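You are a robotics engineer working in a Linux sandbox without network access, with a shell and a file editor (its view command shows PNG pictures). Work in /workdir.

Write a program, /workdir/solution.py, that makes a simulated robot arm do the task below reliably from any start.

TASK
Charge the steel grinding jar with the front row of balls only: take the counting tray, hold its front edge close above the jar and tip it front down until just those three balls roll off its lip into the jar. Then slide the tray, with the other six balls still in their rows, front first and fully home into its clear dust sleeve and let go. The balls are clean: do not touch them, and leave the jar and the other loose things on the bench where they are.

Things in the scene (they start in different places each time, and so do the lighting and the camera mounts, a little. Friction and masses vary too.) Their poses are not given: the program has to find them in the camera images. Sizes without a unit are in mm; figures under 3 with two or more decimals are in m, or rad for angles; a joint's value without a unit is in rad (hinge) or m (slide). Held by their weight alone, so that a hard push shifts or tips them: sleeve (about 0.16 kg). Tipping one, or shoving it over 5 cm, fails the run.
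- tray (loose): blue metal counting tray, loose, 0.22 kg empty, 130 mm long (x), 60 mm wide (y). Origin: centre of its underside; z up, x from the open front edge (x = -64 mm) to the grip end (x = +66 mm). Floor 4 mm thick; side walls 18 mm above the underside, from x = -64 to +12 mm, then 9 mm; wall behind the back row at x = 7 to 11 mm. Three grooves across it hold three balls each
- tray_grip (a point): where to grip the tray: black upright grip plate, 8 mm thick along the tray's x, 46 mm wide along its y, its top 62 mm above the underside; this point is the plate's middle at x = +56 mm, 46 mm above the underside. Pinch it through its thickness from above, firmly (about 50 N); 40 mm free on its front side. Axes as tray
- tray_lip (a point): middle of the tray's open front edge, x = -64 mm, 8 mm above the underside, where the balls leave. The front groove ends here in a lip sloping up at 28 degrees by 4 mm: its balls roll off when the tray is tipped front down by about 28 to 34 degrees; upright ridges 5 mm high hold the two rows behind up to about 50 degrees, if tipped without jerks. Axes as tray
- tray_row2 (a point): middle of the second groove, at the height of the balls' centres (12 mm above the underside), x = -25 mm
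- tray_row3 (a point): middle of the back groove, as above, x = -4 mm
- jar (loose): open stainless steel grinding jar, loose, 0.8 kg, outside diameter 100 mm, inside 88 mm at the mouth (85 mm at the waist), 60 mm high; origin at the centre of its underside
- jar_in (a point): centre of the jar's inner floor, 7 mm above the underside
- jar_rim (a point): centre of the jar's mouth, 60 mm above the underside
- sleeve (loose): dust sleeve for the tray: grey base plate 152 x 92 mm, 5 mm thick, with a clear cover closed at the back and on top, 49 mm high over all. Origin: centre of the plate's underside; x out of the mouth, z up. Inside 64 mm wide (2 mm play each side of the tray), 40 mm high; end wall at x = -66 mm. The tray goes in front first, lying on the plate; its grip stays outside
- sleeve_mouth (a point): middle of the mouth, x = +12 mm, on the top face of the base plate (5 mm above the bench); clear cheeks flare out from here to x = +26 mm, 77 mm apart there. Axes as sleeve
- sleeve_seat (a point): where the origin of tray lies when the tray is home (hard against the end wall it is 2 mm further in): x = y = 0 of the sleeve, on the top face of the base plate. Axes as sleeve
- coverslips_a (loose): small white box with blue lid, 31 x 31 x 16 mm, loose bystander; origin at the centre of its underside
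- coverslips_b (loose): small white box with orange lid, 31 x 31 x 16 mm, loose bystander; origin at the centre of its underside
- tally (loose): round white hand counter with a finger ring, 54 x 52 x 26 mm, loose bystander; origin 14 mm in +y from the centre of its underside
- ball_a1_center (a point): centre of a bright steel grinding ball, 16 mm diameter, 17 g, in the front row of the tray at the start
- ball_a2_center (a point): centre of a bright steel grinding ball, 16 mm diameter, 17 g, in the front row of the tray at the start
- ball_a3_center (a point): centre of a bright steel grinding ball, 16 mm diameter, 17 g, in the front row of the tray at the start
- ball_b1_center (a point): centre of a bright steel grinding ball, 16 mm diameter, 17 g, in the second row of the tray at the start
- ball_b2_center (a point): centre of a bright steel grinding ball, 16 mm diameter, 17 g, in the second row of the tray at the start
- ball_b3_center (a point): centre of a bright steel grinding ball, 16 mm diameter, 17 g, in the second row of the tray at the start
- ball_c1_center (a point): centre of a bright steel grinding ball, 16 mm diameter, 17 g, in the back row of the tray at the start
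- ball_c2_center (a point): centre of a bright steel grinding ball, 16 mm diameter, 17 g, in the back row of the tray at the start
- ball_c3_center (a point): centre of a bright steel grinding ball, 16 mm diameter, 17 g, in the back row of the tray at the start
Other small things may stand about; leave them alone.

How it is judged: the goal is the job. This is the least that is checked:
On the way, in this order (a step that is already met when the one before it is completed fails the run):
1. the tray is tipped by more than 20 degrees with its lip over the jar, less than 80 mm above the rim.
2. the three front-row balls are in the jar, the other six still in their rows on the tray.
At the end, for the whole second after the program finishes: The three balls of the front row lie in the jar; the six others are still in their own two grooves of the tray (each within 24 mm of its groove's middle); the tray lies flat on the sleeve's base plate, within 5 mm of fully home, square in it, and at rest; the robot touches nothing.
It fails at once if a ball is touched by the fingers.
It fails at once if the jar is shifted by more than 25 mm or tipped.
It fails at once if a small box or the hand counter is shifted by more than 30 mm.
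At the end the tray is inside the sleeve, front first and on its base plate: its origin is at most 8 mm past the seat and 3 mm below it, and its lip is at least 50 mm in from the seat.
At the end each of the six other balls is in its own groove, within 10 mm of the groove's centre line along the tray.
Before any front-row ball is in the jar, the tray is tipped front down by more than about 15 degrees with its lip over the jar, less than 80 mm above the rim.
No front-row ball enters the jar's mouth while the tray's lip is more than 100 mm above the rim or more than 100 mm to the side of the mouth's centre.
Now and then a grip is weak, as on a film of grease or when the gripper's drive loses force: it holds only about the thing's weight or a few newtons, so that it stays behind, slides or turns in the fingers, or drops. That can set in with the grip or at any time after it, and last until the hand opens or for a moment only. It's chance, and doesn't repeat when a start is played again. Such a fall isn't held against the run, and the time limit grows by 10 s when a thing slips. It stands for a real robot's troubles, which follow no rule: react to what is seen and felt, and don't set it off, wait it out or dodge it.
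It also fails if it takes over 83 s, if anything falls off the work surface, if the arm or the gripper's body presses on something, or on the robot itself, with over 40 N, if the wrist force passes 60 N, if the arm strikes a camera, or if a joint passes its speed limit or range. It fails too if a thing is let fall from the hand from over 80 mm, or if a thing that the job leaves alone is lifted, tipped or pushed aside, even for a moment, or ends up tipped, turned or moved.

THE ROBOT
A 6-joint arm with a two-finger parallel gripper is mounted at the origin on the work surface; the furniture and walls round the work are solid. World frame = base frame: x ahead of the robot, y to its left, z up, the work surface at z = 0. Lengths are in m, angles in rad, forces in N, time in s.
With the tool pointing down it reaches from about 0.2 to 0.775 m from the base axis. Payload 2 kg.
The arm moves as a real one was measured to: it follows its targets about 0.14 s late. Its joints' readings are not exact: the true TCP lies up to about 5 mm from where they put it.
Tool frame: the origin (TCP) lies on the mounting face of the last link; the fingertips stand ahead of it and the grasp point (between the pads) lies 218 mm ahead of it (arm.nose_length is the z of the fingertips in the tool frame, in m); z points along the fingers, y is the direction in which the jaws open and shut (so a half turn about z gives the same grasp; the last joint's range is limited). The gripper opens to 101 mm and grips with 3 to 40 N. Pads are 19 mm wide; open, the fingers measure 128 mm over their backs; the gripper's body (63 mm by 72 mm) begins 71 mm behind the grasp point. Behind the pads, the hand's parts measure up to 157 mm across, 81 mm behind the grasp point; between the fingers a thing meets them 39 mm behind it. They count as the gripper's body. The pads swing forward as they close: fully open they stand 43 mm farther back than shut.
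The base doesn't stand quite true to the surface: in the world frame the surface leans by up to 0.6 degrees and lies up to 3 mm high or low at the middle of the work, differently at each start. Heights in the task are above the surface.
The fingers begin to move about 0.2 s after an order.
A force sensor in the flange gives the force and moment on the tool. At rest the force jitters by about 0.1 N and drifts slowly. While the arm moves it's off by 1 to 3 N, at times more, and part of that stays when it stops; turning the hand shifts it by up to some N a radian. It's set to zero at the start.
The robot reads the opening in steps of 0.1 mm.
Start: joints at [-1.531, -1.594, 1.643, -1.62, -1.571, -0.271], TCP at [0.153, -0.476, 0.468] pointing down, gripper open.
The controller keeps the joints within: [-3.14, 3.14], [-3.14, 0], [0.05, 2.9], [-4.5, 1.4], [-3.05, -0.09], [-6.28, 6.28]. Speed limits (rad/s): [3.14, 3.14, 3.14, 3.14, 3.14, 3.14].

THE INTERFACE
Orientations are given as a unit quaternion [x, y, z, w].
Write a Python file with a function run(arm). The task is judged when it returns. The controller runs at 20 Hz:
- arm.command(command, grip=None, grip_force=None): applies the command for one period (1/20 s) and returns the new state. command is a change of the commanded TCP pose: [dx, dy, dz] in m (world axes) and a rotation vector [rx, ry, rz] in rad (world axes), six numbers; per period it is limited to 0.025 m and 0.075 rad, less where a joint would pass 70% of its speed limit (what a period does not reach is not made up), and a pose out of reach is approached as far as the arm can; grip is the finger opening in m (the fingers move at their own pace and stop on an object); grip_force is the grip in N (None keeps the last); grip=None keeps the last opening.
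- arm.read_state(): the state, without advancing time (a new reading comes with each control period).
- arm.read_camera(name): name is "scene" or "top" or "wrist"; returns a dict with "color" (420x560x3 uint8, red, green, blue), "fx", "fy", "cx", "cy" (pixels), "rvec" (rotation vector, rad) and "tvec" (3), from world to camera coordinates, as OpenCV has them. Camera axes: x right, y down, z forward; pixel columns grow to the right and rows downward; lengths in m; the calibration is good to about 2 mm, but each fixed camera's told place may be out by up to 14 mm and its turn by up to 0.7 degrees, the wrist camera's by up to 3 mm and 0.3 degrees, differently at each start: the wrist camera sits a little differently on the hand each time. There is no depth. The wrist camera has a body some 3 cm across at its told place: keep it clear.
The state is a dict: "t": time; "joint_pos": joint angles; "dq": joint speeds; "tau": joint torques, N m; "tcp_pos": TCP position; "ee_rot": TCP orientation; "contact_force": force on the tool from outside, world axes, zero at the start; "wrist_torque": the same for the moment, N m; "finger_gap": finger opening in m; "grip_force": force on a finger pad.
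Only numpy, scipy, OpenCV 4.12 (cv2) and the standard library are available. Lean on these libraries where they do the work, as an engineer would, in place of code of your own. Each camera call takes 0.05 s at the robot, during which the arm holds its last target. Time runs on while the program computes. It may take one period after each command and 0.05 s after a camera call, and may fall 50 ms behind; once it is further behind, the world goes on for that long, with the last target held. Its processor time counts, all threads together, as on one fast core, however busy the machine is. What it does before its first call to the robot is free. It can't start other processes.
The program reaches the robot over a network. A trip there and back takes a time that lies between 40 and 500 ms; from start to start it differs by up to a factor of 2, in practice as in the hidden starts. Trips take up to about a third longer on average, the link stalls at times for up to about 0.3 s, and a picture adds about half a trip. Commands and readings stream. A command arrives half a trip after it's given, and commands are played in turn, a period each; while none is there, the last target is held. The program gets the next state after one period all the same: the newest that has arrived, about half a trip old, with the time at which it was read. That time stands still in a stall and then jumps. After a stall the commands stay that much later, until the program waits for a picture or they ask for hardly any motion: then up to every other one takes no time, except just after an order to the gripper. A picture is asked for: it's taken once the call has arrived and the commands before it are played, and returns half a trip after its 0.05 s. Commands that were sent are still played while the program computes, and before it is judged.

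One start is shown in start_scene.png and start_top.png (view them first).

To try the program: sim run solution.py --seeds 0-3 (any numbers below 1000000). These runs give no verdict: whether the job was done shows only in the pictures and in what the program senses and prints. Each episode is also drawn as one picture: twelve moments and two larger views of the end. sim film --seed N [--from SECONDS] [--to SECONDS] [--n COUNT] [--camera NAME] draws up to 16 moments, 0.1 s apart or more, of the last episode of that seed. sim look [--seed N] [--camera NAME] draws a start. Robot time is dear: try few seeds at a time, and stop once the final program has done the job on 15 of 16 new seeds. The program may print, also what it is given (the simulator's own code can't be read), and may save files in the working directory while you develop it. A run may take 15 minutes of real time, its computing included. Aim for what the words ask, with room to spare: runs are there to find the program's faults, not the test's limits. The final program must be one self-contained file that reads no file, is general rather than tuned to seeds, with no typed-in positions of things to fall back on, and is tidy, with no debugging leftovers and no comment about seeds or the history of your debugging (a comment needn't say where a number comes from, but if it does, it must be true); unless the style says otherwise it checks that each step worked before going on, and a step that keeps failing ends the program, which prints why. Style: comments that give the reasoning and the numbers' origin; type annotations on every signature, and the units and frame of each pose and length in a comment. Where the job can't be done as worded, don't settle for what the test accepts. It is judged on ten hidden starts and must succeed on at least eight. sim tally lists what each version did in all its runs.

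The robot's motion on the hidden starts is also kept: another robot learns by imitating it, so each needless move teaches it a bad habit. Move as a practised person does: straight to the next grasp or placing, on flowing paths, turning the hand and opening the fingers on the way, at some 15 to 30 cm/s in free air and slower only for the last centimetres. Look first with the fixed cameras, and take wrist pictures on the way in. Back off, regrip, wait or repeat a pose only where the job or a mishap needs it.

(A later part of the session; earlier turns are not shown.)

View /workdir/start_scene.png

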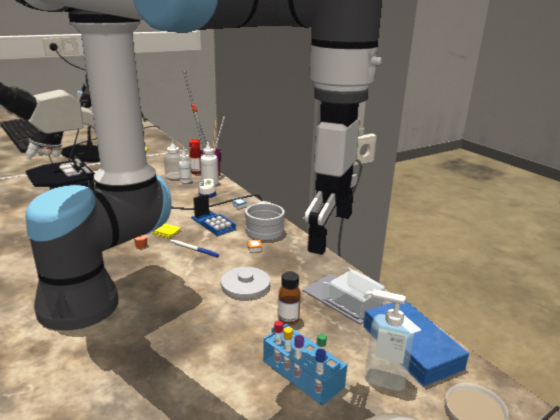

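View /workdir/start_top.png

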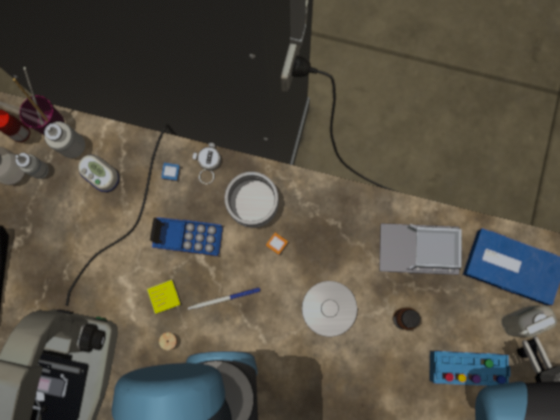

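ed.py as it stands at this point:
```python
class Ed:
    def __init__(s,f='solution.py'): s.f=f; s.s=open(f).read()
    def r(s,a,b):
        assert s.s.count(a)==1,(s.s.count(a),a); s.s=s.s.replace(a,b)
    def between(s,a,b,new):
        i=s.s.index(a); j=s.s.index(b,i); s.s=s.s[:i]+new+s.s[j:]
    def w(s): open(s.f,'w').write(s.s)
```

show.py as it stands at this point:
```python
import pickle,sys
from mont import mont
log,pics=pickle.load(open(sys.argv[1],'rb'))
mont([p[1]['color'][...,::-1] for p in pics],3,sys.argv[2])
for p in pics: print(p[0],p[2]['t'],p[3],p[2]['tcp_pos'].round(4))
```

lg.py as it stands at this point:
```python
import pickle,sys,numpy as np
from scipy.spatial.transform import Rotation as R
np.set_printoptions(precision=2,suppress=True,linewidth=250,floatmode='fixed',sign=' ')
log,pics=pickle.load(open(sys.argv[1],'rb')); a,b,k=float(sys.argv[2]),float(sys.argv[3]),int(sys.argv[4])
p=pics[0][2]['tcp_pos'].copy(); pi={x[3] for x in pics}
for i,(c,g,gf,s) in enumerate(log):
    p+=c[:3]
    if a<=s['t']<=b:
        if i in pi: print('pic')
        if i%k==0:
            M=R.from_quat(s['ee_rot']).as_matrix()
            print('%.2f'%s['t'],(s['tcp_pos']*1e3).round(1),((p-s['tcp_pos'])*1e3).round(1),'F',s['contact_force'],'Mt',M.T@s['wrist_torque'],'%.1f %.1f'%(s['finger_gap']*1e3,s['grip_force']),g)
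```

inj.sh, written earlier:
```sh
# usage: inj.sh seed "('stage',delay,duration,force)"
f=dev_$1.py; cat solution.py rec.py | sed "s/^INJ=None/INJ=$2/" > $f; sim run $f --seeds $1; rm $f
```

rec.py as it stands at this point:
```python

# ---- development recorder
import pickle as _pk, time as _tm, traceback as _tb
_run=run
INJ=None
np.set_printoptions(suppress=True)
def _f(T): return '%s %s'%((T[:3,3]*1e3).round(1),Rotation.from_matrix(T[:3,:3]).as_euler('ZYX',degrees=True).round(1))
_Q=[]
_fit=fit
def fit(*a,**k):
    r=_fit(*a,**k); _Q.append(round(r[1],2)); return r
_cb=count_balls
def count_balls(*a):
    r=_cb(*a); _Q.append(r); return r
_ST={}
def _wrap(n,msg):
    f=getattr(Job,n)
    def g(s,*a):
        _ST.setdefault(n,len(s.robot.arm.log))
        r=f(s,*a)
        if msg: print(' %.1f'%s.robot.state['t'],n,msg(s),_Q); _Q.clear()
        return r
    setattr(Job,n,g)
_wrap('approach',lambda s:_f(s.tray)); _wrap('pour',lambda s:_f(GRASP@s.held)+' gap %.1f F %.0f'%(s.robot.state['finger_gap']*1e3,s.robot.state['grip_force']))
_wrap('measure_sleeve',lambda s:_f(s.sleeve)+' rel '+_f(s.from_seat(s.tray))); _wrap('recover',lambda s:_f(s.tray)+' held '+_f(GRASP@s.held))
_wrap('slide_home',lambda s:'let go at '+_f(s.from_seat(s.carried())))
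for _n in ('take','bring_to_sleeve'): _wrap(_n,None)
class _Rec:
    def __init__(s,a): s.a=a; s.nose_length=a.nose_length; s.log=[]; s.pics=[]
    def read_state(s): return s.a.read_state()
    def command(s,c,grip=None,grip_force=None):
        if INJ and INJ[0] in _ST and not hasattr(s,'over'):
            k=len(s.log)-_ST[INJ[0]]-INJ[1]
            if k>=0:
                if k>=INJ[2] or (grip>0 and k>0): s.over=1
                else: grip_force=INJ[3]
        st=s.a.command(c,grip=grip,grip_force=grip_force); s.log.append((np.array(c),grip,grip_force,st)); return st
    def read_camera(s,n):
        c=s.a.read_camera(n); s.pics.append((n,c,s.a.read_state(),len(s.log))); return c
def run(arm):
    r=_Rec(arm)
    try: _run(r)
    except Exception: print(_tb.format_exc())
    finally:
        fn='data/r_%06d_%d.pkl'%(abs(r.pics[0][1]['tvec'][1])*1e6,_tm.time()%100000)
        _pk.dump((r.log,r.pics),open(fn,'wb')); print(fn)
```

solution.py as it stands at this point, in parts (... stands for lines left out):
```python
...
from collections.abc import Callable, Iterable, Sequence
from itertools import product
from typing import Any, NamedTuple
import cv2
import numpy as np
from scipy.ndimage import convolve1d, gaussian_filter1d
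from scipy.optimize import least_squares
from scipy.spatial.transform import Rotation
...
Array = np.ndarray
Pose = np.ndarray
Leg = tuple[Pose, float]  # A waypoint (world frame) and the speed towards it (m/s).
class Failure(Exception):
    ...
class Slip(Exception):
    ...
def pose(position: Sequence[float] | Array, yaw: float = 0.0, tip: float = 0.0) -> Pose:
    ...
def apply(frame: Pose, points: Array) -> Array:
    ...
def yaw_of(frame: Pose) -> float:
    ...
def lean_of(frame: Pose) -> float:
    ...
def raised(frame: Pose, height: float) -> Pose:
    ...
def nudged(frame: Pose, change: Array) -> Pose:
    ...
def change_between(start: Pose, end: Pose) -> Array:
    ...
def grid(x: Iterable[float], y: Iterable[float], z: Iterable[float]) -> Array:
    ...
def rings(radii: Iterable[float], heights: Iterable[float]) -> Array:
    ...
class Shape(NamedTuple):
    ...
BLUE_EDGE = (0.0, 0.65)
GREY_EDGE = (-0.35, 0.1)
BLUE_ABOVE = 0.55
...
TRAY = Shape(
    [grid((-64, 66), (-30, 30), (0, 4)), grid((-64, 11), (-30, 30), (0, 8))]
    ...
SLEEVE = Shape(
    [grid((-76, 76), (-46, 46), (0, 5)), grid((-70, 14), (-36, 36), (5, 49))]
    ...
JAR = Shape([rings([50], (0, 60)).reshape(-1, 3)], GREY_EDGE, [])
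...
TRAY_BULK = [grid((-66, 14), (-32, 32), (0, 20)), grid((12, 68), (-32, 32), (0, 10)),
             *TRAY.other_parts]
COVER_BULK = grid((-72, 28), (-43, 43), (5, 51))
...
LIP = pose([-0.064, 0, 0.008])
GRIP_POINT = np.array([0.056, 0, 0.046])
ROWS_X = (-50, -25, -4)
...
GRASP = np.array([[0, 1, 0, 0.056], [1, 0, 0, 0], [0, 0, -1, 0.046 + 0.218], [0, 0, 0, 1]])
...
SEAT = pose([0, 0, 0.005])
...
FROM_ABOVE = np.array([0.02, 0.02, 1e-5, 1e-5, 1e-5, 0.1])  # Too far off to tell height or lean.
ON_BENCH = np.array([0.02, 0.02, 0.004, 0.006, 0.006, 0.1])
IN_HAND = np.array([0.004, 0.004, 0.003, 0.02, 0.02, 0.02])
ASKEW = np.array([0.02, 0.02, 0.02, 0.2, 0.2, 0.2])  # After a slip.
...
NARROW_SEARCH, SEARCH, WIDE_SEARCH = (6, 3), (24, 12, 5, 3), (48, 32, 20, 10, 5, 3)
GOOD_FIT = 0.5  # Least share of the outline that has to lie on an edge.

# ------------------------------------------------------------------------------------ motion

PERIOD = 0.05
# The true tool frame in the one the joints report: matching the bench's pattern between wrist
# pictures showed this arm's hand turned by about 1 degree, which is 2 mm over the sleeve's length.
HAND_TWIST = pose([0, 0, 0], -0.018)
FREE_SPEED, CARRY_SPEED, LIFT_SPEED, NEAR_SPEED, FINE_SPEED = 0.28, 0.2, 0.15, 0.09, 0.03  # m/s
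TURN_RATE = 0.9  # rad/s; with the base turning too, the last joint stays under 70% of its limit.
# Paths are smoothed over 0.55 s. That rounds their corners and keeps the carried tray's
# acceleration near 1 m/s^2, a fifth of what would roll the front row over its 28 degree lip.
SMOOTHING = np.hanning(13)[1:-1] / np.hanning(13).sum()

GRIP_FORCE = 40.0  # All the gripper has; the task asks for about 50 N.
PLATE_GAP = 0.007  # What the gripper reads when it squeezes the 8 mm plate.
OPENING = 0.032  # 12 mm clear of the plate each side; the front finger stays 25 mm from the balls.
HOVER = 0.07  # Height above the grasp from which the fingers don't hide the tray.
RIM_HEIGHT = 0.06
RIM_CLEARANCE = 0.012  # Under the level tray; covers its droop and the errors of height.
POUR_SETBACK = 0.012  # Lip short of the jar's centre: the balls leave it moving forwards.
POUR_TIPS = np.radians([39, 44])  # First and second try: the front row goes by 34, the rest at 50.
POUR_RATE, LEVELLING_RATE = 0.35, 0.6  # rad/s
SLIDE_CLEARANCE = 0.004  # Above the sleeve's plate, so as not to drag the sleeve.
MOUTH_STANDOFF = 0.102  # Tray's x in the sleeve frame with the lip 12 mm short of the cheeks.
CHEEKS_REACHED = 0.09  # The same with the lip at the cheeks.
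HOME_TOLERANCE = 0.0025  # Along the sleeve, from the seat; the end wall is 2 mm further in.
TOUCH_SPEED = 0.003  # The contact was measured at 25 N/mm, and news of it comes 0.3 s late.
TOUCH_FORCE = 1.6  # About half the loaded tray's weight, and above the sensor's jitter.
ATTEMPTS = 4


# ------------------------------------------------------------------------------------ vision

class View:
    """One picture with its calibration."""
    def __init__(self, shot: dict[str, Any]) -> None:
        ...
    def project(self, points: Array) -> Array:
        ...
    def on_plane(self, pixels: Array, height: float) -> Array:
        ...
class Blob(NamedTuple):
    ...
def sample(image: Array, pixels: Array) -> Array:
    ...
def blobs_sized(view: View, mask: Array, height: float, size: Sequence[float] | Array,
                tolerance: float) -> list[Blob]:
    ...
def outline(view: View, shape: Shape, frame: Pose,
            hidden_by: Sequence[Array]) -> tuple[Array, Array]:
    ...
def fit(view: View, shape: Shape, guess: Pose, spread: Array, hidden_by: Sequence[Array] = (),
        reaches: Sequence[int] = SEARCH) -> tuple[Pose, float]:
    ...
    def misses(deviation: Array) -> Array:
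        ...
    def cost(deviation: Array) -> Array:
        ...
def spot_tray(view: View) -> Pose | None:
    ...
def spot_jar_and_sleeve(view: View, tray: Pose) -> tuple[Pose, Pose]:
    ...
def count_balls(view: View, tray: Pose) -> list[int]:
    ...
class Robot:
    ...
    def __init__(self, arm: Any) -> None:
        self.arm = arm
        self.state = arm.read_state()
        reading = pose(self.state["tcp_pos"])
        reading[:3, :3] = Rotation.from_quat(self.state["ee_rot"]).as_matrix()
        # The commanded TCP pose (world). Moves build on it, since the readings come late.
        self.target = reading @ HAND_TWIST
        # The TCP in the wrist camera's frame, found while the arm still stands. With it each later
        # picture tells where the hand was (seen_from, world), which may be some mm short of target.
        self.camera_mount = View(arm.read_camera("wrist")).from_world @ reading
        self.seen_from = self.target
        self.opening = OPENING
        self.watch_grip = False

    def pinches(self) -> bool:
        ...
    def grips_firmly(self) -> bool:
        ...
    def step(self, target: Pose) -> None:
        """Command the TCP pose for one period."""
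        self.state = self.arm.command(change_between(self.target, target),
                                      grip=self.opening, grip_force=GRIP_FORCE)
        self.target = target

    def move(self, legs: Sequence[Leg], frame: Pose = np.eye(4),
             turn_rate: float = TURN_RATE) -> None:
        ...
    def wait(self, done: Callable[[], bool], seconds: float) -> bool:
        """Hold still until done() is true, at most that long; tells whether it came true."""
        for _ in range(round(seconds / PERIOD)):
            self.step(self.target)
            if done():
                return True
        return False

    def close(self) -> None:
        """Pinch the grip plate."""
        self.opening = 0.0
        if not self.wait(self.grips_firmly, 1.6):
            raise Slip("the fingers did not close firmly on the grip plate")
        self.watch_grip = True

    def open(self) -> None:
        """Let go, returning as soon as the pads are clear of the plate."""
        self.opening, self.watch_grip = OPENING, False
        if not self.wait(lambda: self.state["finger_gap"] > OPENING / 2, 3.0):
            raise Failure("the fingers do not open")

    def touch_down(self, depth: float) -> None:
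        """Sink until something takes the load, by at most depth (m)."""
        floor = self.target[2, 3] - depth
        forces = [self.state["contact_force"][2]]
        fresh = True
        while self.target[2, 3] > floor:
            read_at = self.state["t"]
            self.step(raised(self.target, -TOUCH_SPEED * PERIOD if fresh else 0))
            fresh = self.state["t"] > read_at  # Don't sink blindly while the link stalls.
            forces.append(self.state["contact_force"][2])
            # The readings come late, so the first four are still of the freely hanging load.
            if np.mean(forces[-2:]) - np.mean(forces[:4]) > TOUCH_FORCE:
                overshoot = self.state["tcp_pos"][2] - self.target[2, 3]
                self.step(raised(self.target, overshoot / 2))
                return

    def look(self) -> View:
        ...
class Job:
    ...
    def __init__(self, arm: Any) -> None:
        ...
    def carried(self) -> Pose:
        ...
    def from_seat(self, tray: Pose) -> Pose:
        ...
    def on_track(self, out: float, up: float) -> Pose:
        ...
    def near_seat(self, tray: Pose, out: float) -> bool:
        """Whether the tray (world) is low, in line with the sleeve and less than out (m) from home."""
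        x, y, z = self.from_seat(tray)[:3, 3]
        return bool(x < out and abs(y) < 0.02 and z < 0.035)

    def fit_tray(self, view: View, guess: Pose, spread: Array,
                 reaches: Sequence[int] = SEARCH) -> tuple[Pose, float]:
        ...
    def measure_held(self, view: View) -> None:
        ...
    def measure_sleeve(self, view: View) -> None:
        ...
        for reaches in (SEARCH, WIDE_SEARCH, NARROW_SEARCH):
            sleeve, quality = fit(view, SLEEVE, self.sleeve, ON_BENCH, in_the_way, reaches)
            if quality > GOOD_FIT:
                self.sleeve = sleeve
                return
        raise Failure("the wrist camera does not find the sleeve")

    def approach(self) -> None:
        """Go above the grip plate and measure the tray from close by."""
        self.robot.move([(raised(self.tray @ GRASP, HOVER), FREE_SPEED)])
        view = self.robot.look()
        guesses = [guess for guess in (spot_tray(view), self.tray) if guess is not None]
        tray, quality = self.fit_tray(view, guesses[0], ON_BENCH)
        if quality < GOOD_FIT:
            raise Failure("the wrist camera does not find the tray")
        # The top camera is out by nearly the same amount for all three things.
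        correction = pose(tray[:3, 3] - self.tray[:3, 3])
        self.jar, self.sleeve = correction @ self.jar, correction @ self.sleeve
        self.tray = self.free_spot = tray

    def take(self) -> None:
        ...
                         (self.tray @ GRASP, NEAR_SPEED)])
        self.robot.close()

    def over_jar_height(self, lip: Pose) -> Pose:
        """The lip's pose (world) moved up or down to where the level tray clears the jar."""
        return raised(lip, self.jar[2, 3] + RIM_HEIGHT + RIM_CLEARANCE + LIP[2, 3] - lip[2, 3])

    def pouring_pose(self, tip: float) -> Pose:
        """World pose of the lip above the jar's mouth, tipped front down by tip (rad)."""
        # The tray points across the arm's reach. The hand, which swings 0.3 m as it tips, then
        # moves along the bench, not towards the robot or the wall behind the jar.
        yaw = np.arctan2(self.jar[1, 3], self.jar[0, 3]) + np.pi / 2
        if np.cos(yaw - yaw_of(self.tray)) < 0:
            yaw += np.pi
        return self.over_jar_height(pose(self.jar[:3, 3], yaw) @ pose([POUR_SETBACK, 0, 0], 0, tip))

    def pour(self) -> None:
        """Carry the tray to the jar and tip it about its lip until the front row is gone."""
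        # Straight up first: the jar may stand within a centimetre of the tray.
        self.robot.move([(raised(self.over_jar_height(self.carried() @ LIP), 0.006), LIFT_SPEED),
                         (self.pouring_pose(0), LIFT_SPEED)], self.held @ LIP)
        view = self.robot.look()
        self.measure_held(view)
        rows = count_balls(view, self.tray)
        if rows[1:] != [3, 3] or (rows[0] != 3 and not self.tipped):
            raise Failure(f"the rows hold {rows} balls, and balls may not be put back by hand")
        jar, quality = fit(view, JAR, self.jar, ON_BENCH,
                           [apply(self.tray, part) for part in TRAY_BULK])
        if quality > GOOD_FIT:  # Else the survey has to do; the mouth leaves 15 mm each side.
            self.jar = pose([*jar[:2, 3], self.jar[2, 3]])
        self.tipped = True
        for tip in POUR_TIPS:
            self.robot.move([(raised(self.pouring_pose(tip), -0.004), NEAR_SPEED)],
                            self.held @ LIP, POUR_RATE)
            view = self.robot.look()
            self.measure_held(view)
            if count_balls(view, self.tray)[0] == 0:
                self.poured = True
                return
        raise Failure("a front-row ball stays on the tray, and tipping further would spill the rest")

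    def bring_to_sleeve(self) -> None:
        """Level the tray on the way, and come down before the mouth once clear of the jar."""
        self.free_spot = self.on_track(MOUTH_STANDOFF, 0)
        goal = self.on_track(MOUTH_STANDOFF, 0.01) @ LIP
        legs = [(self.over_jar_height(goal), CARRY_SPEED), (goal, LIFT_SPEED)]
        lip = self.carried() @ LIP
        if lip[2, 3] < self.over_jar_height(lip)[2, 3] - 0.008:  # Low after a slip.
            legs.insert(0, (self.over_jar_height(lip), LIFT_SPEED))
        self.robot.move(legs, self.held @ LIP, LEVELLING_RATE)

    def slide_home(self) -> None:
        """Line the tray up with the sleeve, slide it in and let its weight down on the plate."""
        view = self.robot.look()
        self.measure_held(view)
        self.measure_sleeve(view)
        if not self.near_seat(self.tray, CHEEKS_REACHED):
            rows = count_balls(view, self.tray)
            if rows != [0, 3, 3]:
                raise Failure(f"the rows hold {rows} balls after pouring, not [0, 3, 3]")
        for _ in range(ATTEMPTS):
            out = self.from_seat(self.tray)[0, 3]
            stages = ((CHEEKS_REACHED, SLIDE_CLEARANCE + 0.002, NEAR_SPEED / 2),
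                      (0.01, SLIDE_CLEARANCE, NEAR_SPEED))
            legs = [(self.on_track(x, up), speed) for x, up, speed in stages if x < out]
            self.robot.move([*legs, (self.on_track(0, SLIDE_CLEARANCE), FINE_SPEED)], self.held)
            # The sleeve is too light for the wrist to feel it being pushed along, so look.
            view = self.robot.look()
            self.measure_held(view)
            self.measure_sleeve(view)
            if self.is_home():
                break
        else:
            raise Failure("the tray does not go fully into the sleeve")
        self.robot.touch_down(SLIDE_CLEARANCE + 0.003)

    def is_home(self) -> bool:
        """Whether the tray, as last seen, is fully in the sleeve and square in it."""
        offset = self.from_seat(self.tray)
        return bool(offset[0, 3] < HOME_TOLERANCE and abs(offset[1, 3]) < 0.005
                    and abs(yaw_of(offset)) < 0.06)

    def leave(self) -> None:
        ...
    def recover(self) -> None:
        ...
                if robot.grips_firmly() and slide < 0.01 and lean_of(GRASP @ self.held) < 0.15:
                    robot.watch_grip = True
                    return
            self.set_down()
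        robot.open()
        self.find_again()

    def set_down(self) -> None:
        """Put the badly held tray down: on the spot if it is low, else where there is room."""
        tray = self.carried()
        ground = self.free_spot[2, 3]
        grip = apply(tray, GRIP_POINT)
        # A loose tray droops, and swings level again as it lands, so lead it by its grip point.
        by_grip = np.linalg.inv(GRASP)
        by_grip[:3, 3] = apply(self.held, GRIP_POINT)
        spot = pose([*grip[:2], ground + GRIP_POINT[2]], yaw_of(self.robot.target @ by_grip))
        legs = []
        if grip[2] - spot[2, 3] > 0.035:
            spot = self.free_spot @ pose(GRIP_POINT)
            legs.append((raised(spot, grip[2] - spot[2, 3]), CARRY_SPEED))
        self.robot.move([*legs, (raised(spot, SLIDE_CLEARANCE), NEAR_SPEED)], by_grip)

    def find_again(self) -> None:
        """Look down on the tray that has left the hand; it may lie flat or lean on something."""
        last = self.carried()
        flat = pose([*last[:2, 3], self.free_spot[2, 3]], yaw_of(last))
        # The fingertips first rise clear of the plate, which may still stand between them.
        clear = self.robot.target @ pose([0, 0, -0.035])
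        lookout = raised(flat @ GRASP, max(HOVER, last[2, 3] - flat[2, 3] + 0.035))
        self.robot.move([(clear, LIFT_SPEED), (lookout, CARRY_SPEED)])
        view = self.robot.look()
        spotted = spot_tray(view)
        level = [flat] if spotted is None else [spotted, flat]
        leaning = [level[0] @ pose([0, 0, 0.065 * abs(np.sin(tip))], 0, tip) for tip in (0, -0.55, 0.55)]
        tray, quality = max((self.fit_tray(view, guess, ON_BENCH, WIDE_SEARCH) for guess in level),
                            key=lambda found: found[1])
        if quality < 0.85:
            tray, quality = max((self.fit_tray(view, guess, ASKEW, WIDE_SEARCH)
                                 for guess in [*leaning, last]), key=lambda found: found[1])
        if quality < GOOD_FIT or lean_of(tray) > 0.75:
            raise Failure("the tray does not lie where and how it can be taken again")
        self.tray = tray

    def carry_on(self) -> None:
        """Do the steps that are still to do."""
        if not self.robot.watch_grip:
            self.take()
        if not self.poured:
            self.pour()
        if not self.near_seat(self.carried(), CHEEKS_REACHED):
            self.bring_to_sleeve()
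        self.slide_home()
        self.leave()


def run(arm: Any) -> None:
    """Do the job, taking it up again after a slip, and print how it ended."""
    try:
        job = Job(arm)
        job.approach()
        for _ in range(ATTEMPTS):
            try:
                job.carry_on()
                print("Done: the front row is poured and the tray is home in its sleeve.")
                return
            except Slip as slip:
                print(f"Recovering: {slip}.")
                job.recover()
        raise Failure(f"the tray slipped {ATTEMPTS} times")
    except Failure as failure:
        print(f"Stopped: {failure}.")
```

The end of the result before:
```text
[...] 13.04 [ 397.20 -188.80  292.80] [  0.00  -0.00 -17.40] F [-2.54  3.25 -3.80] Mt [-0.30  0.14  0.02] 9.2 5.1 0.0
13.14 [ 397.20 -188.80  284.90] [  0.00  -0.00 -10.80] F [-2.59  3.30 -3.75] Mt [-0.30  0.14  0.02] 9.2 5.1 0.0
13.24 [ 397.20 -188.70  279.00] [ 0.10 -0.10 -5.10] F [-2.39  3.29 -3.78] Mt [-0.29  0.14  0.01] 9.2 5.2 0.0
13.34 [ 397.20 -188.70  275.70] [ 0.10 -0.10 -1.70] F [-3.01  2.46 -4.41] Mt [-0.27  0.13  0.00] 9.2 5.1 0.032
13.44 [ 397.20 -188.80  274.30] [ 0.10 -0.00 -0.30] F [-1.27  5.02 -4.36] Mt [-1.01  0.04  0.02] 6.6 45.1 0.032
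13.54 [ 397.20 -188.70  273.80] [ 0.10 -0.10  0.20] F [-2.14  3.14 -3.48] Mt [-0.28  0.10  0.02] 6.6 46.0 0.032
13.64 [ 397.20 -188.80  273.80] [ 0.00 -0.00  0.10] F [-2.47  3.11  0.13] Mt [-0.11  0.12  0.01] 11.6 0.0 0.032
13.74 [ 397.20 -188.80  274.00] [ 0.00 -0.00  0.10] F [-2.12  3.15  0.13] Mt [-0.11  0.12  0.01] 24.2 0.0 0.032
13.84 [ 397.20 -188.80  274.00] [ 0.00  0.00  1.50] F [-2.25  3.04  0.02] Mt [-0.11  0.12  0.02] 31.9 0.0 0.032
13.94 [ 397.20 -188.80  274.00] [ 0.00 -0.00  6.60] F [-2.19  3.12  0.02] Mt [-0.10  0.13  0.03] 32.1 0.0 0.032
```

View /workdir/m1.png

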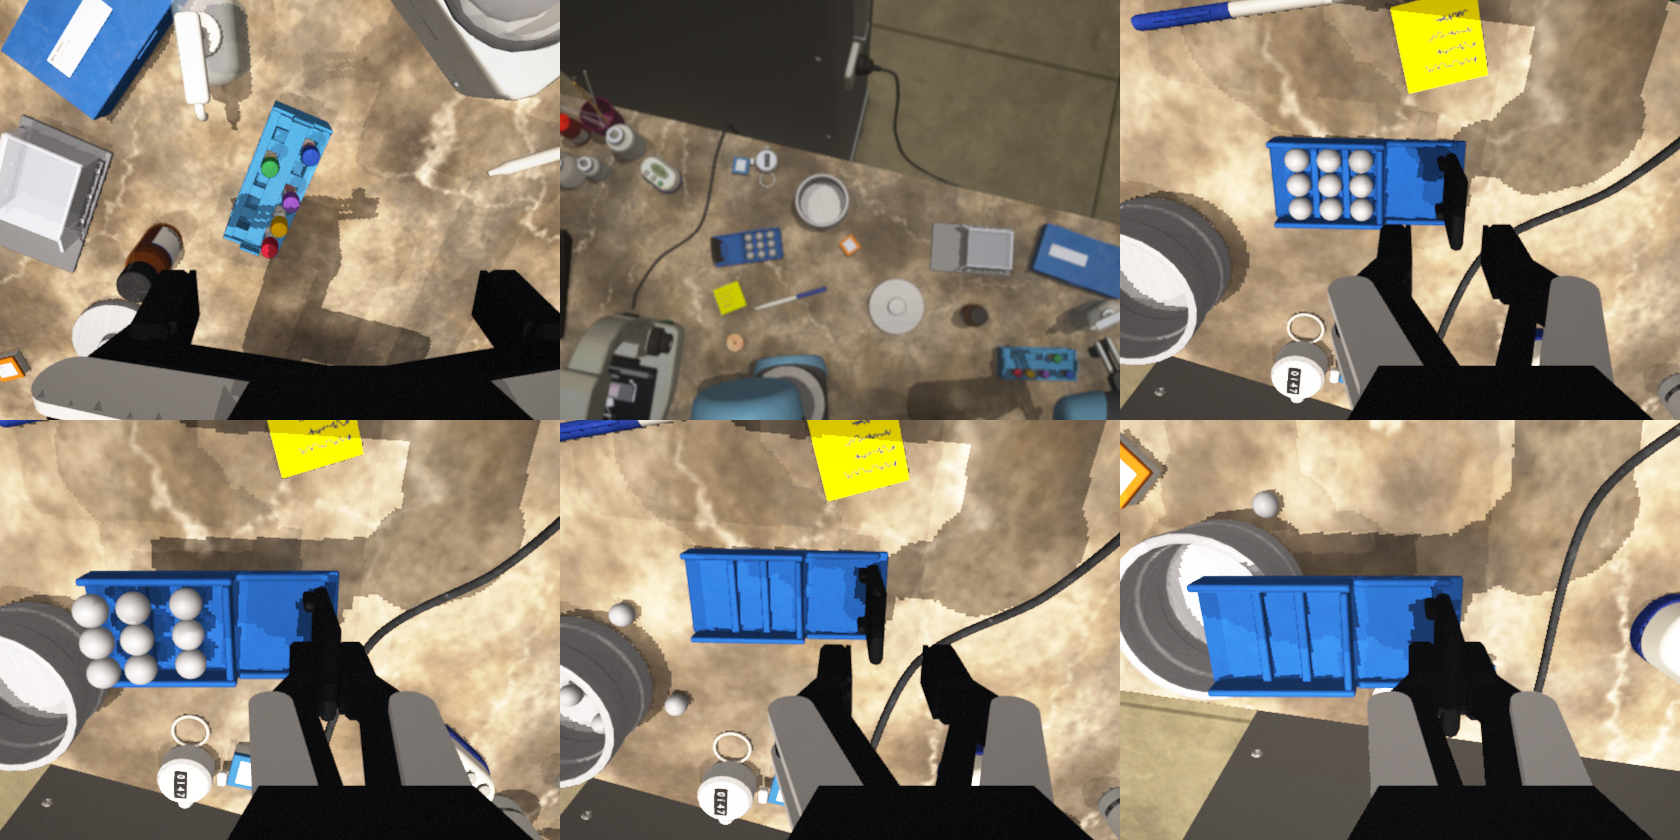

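```bash
cd /workdir; python3 - <<'E'
from ed import Ed
e=Ed()
e.r("pose([0, 0, 0], -0.018)","pose([0, 0, 0], -0.02)")
e.r("RIM_CLEARANCE = 0.012  # Under the level tray; covers its droop and the errors of height.","RIM_CLEARANCE = 0.018  # Under the level tray; covers the errors of height and a drooping front.\nPOUR_DIP = 0.01  # The lip sinks by this as the tray tips, to 16 mm above the rim.")
e.r("raised(self.pouring_pose(tip), -0.004)","raised(self.pouring_pose(tip), -POUR_DIP)")
e.r("ATTEMPTS = 4","ATTEMPTS = 5")
e.r("        self.opening = OPENING\n        self.watch_grip = False","        self.opening, self.force = OPENING, GRIP_FORCE\n        self.watch_grip = False  # True while the tray is held and moves must stop if it slips.")
e.r("grip_force=GRIP_FORCE)","grip_force=self.force)")
e.between("    def close(","    def touch_down",'''    def close(self) -> None:
        """Pinch the grip plate; once more if the fingers meet it but don't press."""
        for _ in range(2):
            self.opening, self.force = 0.0, GRIP_FORCE
            if self.wait(self.grips_firmly, 1.5):
                self.watch_grip = True
                return
            if not self.pinches():
                break
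            self.open()
        raise Slip("the fingers did not close firmly on the grip plate")

    def open(self) -> None:
        """Let go, returning as soon as the pads are clear of the plate."""
        # No more force than there is now: if it came back at once it would flick the balls out.
        self.force = float(np.clip(self.state["grip_force"], 5, GRIP_FORCE))
        self.opening, self.watch_grip = OPENING, False
        if not self.wait(lambda: self.state["finger_gap"] > OPENING / 2, 3.0):
            raise Failure("the fingers do not open")

''')
e.r("abs(y) < 0.02 and z < 0.035","abs(y) < 0.015 and z < 0.02")
e.r('''    def pouring_pose(''','''    def lifted(self) -> Pose:
        """World pose of the lip with the tray where it is, but level and high enough for the jar."""
        lip = self.carried() @ LIP
        return self.over_jar_height(pose(lip[:3, 3], yaw_of(lip)))

    def pouring_pose(''')
e.r('''[(raised(self.over_jar_height(self.carried() @ LIP), 0.006), LIFT_SPEED),
                         (self.pouring_pose(0), LIFT_SPEED)], self.held @ LIP)''','''[(self.lifted(), LIFT_SPEED), (self.pouring_pose(0), LIFT_SPEED)],
                        self.held @ LIP)''')
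e.between("        rows = count_balls(view, self.tray)\n        if rows[1:]","        jar, quality","        self.check_balls(view)\n")
e.between("        if not self.near_seat(self.tray, CHEEKS_REACHED):","        for _ in range(ATTEMPTS)","        self.check_balls(view)\n")
e.r('''    def approach(''','''    def check_balls(self, view: View) -> None:
        """Stop if a ball is not where it belongs, unless the sleeve hides the rows."""
        if self.near_seat(self.tray, CHEEKS_REACHED):
            return
        rows = count_balls(view, self.tray)
        front = 0 if self.poured else rows[0] if self.tipped else 3
        if rows != [front, 3, 3]:
            raise Failure(f"the rows hold {rows} balls, and the fingers may not put any back")

    def approach(''')
e.r('''        lip = self.carried() @ LIP
        if lip[2, 3] < self.over_jar_height(lip)[2, 3] - 0.008:  # Low after a slip.
            legs.insert(0, (self.over_jar_height(lip), LIFT_SPEED))''','''        if (self.lifted() - self.carried() @ LIP)[2, 3] > POUR_DIP + 0.004:  # Low after a slip.
            legs.insert(0, (self.lifted(), LIFT_SPEED))''')
e.r('''            out = self.from_seat(self.tray)[0, 3]
''','''            out, _, height = self.from_seat(self.carried())[:3, 3]
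''')
e.r('''if x < out]
''','''if x < out]
            if height < SLIDE_CLEARANCE / 2:  # Taken up again from the plate.
                legs.insert(0, (raised(self.carried(), SLIDE_CLEARANCE - height), FINE_SPEED))
''')
e.r('''abs(offset[1, 3]) < 0.005
                    and abs(yaw_of(offset)) < 0.06)''','''np.linalg.norm(offset[:3, 3]) < 0.01
                    and abs(yaw_of(offset)) < 0.06)''')
e.between("    def set_down(","    def find_again",'''    def set_down(self) -> None:
        """Put the badly held tray down: on the spot if it is low, else where there is room."""
        if not self.poured and lean_of(self.robot.target @ np.linalg.inv(GRASP)) > 0.2:
            # Level it with the lip still over the jar, in case a ball is already rolling.
            self.robot.move([(self.lifted(), LIFT_SPEED)], self.held @ LIP, LEVELLING_RATE)
        # A loose tray droops, and swings level again as it lands, so lead it by its grip point.
        by_grip = np.linalg.inv(GRASP)
        by_grip[:3, 3] = apply(self.held, GRIP_POINT)
        grip = self.robot.target @ by_grip
        spot = self.free_spot @ pose(GRIP_POINT)
        height = grip[2, 3] - spot[2, 3]
        if height < 0.015:
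            spot = pose([*grip[:2, 3], spot[2, 3]], yaw_of(grip))
        self.robot.move([(raised(spot, height), CARRY_SPEED),
                         (raised(spot, min(height, SLIDE_CLEARANCE)), NEAR_SPEED)], by_grip)
        self.robot.touch_down(min(height, SLIDE_CLEARANCE))

''')
e.r('''taken again")
        self.tray = tray
''','''taken again")
        self.tray = tray
        if self.near_seat(tray, CHEEKS_REACHED):
            self.measure_sleeve(view)
        self.check_balls(view)
''')
e.r('''            self.take()
''','''            if self.poured and self.is_home():
                return
            self.take()
''')
e.r("if not self.near_seat(self.carried(), CHEEKS_REACHED):","if not self.near_seat(self.carried(), MOUTH_STANDOFF + 0.02):")
e.w()
e=Ed('rec.py')
e.between("                if k>=INJ[2]","        st=s.a.command","""                if k>=INJ[2] or (grip>0 and hasattr(s,'began')): s.over=1
                elif grip==0:
                    s.began=1
                    if INJ[3]>0: grip_force=INJ[3]
                    else: grip=0.012
""")
e.r("r.pics[0][1]","r.pics[1][1]")
e.w()
E
bash inj.sh 36 "('take',0,999,3)"; bash inj.sh 37 "('pour',0,10,-1)";  bash inj.sh 38 "('pour',62,999,3)"; bash inj.sh 39 "('slide_home',10,999,-1)"; bash inj.sh 40 "('pour',32,8,-1)"
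```

```text
seed 36: ran (21.99 s, 0.05 s of it while the program computed)
  peaks (forces smoothed over 0.04 s; joint_speed as a share of its limit): {'wrist_N': 5.58, 'joint_speed': 0.54}
  printed:
     3.8 approach [408.5  60.7  -2.1] [86. -0.  0.] [0.99, 1.0, 0.79, 0.87]
     12.7 pour [ 1.8 -0.7 -1.2] [-0.2  0.3  1.1] gap 7.0 F 35 [0.94, [3, 3, 3], 0.94, 0.97, [0, 3, 3]]
     15.1 measure_sleeve [ 405.9 -305.8   -2.3] [80.3 -0.  -0. ] rel [99.8 -0.3 11.6] [ 0.5 -0.1  0.5] [1.0, 0.89]
     17.4 measure_sleeve [ 406.3 -305.2   -2.9] [80.5 -0.1  0.2] rel [0.1 0.6 4.3] [-0.2  0.  -0.3] [[0, 3, 3], 1.0, 1.0]
     18.9 slide_home let go at [-0.5  0.4  1. ] [-0.2  0.1 -0.3] []
     20.6 measure_sleeve [ 405.5 -305.8   -3.1] [80.5 -0.1  0.4] rel [-0.   0.7  1.1] [-0.   0.1 -0.4] [1.0, 0.99]
    Done: the front row is poured and the tray is home in its sleeve.
    data/r_481568_19706.pkl
seed 36 drawn, picture: /workdir/pics/film_18_36.png
1 run
seed 37: ran (24.99 s, 0.07 s of it while the program computed)
  peaks (forces smoothed over 0.04 s; joint_speed as a share of its limit): {'wrist_N': 27.08, 'joint_speed': 0.49}
  printed:
     3.8 approach [441.1  80.1  -7.3] [98.  0.  0.] [1.0, 1.0, 0.95, 0.89]
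    Recovering: the grip gave way.
     8.9 recover [441.5  79.4  -7.7] [98.1  0.   0. ] held [ -0.   -0.3 -25. ] [-0.2  1.7  1.5] [0.99, 0.96, 0.97, [3, 3, 3]]
     15.5 pour [ 0.1 -0.8 -1.2] [-0.2  0.2  1.1] gap 7.0 F 35 [0.95, [3, 3, 3], 0.96, 0.97, [0, 3, 3]]
     18.1 measure_sleeve [ 379.5 -326.9   -4.5] [85.2 -0.  -0. ] rel [100.2  -1.5   7.6] [ 0.2  0.  -0. ] [0.99, 0.88]
     20.3 measure_sleeve [ 379.7 -326.4   -4.6] [85.3 -0.1  0.2] rel [0.2 0.6 3.9] [-0.1 -0.  -0.2] [[0, 3, 3], 1.0, 1.0]
     21.9 slide_home let go at [-0.5  0.4 -0.1] [-0.1  0.  -0.2] []
     23.6 measure_sleeve [ 378.9 -327.1   -5. ] [85.5 -0.   0.3] rel [0.  0.9 0.1] [-0.1  0.  -0.3] [1.0, 1.0]
    Done: the front row is poured and the tray is home in its sleeve.
    data/r_492958_19744.pkl
seed 37 drawn, picture: /workdir/pics/film_19_37.png
1 run
seed 38: ran (32.46 s, 0.12 s of it while the program computed)
  peaks (forces smoothed over 0.04 s; joint_speed as a share of its limit): {'wrist_N': 5.25, 'joint_speed': 0.53}
  printed:
     3.9 approach [447.3  76.1  -2.9] [72.3  0.  -0. ] [1.0, 0.93, 0.84, 0.97]
    Recovering: the grip gave way.
     15.8 recover [447.1  75.3  -2.7] [72.1  0.   0. ] held [  8.7   0.  -11.2] [-0.3 -8.4 -1. ] [0.93, [3, 3, 3], 0.89, 0.91, 0.98, 0.97, [0, 3, 3]]
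     23.0 pour [ 1.1 -0.  -1.2] [-0.3  0.4  0.3] gap 7.0 F 35 [0.99, [0, 3, 3], 0.87, 0.98, [0, 3, 3]]
     25.5 measure_sleeve [ 388.9 -356.3   -0.8] [81.9 -0.  -0. ] rel [100.4  -0.9   9. ] [ 0.5 -0.2  0.2] [1.0, 0.92]
     27.8 measure_sleeve [ 389.6 -355.8   -1.3] [82.  -0.1 -0.2] rel [0.1 1.  4.1] [-0.2  0.   0.1] [[0, 3, 3], 1.0, 0.86]
     29.3 slide_home let go at [-0.5  0.8  0.5] [-0.2  0.1  0.1] []
     31.0 measure_sleeve [ 389.2 -356.4   -1.6] [82.1 -0.2 -0.2] rel [0.1 1.2 0.7] [-0.1  0.1  0.1] [1.0, 0.92]
    Done: the front row is poured and the tray is home in its sleeve.
    data/r_497471_19788.pkl
seed 38 drawn, picture: /workdir/pics/film_20_38.png
1 run
seed 39: ran (23.49 s, 0.07 s of it while the program computed)
  peaks (forces smoothed over 0.04 s; joint_speed as a share of its limit): {'wrist_N': 8.08, 'joint_speed': 0.52}
  printed:
     3.7 approach [428.   71.8  -1.3] [82.  0.  0.] [1.0, 1.0, 0.82, 0.94]
     10.2 pour [ 2.  -0.1 -0.3] [-0.2  0.5  0.7] gap 7.0 F 35 [0.97, [3, 3, 3], 0.93, 0.96, [0, 3, 3]]
     12.6 measure_sleeve [ 389.  -301.1   -3.9] [89.9 -0.  -0. ] rel [99.5 -1.3 13.9] [-0.1 -0.4 -0.3] [1.0, 0.86]
    Recovering: the grip gave way.
     16.0 measure_sleeve [ 389.1 -300.8   -5.9] [89.9 -0.2 -0.1] rel [48.9  1.3  0.7] [-0.1  0.2  0.1] [[0, 3, 3], 1.0, 1.0, 1.0, 0.98]
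     16.0 recover [ 387.9 -251.9   -0.1] [89.8 -0.  -0. ] held [ 4.3  1.2 -5.5] [ 0.1 -0.9  0.5] []
     18.1 measure_sleeve [ 389.4 -300.1   -5.9] [90.  -0.2  0. ] rel [49.8  1.6  2.2] [-0.3  0.3 -0.1] [1.0, 0.94]
     19.8 measure_sleeve [ 389.3 -300.1   -5.1] [89.9 -0.6 -0.1] rel [1.3 0.2 3. ] [0.  0.3 0.2] [1.0, 1.0]
     20.6 slide_home let go at [0.5 0.  1.4] [0.  0.3 0.1] []
     22.1 measure_sleeve [ 389.1 -300.    -5.4] [90.  -0.7 -0.2] rel [ 0.4 -0.2  1.6] [0.  0.5 0.2] [1.0, 1.0]
    Done: the front row is poured and the tray is home in its sleeve.
    data/r_466711_19821.pkl
seed 39 drawn, picture: /workdir/pics/film_21_39.png
1 run
seed 40: ran (14.6 s, 0.2 s of it while the program computed)
  peaks (forces smoothed over 0.04 s; joint_speed as a share of its limit): {'wrist_N': 6.41, 'joint_speed': 0.54}
  printed:
     3.9 approach [442.6  80.4  -3.5] [72.2  0.   0. ] [0.99, 1.0, 0.98, 0.88]
    Recovering: the grip gave way.
    Stopped: the tray does not lie where and how it can be taken again.
    data/r_461053_19845.pkl
seed 40 drawn, picture: /workdir/pics/film_22_40.png
1 run
```

```bash
cd /workdir; python3 show.py data/r_461053_19845.pkl m1.png >/dev/null; python3 lg.py data/r_492958_19744.pkl 5.5 9 2
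```

View /workdir/m1.png

View /workdir/pics/film_20_38.png

```text
5.58 [ 433.40  135.70  256.70] [ 0.00 -0.00 -0.00] F [ 7.19  2.61  0.11] Mt [-0.01 -0.10  0.20] 19.6 0.0 0.0
5.69 [ 433.40  135.70  256.80] [-0.00 -0.00 -0.10] F [ 6.75  3.03  7.66] Mt [ 0.10  0.08  0.30] 7.0 32.6 0.0
5.79 [ 433.50  135.70  256.90] [-0.10 -0.00  0.20] F [ 6.23  3.20  4.31] Mt [-0.06  0.10  0.27] 7.0 34.6 0.012
5.88 [ 433.50  135.70  256.90] [-0.10 -0.00  3.20] F [ 6.33  3.68  4.48] Mt [-0.06  0.11  0.27] 7.0 34.6 0.012
5.99 [ 433.40  135.70  256.90] [-0.10 -0.00 10.70] F [ 6.74  3.18  2.01] Mt [ 0.03 -0.05  0.24] 7.0 34.4 0.012
6.08 [ 433.40  135.70  257.30] [-0.00 -0.00 22.40] F [ 6.79  1.72 -1.45] Mt [ 0.27 -0.11  0.16] 7.7 13.0 0.012
6.18 [ 433.40  135.70  260.00] [-0.00 -0.00 27.80] F [ 6.73  2.95 -0.79] Mt [-0.01 -0.08  0.20] 11.9 0.0 0.012
pic
6.62 [ 433.40  135.70  288.60] [-0.00 -0.00  0.70] F [ 6.37  5.78 -0.20] Mt [-1.07 -0.10  0.19] 7.9 1.3 0.0
6.72 [ 433.40  135.60  289.30] [-0.00 -0.00 -0.20] F [ 7.21  2.29 -0.75] Mt [ 0.03 -0.18  0.18] 3.6 35.0 0.0
6.82 [ 433.40  135.60  289.30] [-0.00 -0.00 -0.70] F [ 7.06  2.36 -1.52] Mt [ 0.04 -0.15  0.17] 3.6 35.0 0.0
6.91 [ 433.30  135.60  289.30] [-0.00 -0.00 -1.40] F [ 6.75  2.72 -0.46] Mt [ 0.02 -0.03  0.18] 3.6 35.2 0.0
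7.01 [ 433.40  135.60  289.20] [-0.10 -0.00 -1.70] F [ 5.37  2.41  4.25] Mt [-0.04  0.32  0.20] 3.6 36.1 0.0
7.12 [ 433.40  135.60  289.00] [-0.10 -0.10 -1.60] F [  3.46   2.78  12.47] Mt [-0.16  0.98  0.20] 3.6 37.8 0.0
7.22 [ 433.50  135.60  288.90] [-0.20 -0.10 -1.80] F [  1.60   3.08  20.32] Mt [-0.24  1.50  0.23] 3.6 39.1 0.0
7.32 [ 433.50  135.70  288.80] [-0.20 -0.10 -0.80] F [  0.91   2.59  24.05] Mt [-0.27  1.73  0.23] 3.6 39.9 0.032
7.42 [ 433.50  135.70  288.80] [-0.20 -0.10 -0.80] F [  0.73   2.89  26.09] Mt [-0.30  1.88  0.24] 3.6 40.3 0.032
7.52 [ 433.50  135.60  288.90] [-0.20 -0.10 -0.90] F [  3.61   2.75  18.45] Mt [-0.22  0.91  0.24] 3.6 39.1 0.032
7.61 [ 433.50  135.60  288.90] [-0.20 -0.00 -0.90] F [  5.69   2.87  14.45] Mt [-0.21  0.20  0.23] 3.6 38.3 0.032
7.70 [ 433.40  135.60  288.40] [-0.10 -0.00 -0.40] F [ 6.52  2.23 -0.49] Mt [-0.00 -0.03  0.19] 9.7 0.0 0.032
7.82 [ 433.30  135.60  288.00] [ 0.00 -0.00  0.10] F [ 6.82  2.53 -0.06] Mt [-0.01 -0.07  0.18] 24.4 0.0 0.032
7.92 [ 433.30  135.60  288.00] [ 0.00  0.00  1.50] F [ 6.63  2.68 -0.13] Mt [-0.01 -0.08  0.19] 31.9 0.0 0.032
8.02 [ 433.30  135.60  288.00] [ 0.00 -0.00  6.60] F [ 6.77  2.59 -0.01] Mt [-0.00 -0.07  0.18] 32.1 0.0 0.032
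8.11 [ 433.30  135.60  288.20] [  0.10   0.00  16.00] F [ 7.06  2.94 -0.37] Mt [-0.00 -0.08  0.19] 32.1 0.0 0.032
8.22 [ 433.30  135.60  289.80] [  0.20   0.00  25.20] F [ 6.76  2.88 -0.84] Mt [-0.01 -0.08  0.20] 32.1 0.0 0.032
8.32 [ 433.30  135.60  294.60] [  0.30   0.00  28.30] F [ 6.52  2.65 -1.25] Mt [ 0.01 -0.08  0.20] 32.1 0.0 0.032
8.42 [ 433.40  135.60  303.00] [  0.30   0.00  23.10] F [ 5.50  2.67 -0.24] Mt [ 0.00 -0.08  0.18] 32.1 0.0 0.032
8.52 [ 433.60  135.60  312.80] [  0.20   0.00  13.90] F [ 6.62  2.21 -0.66] Mt [ 0.01 -0.08  0.19] 32.1 0.0 0.032
pic
9.00 [ 433.70  135.60  326.70] [ 0.00 -0.00 -0.10] F [ 7.17  2.89 -0.63] Mt [ 0.01 -0.08  0.21] 32.1 0.0 0.032
```

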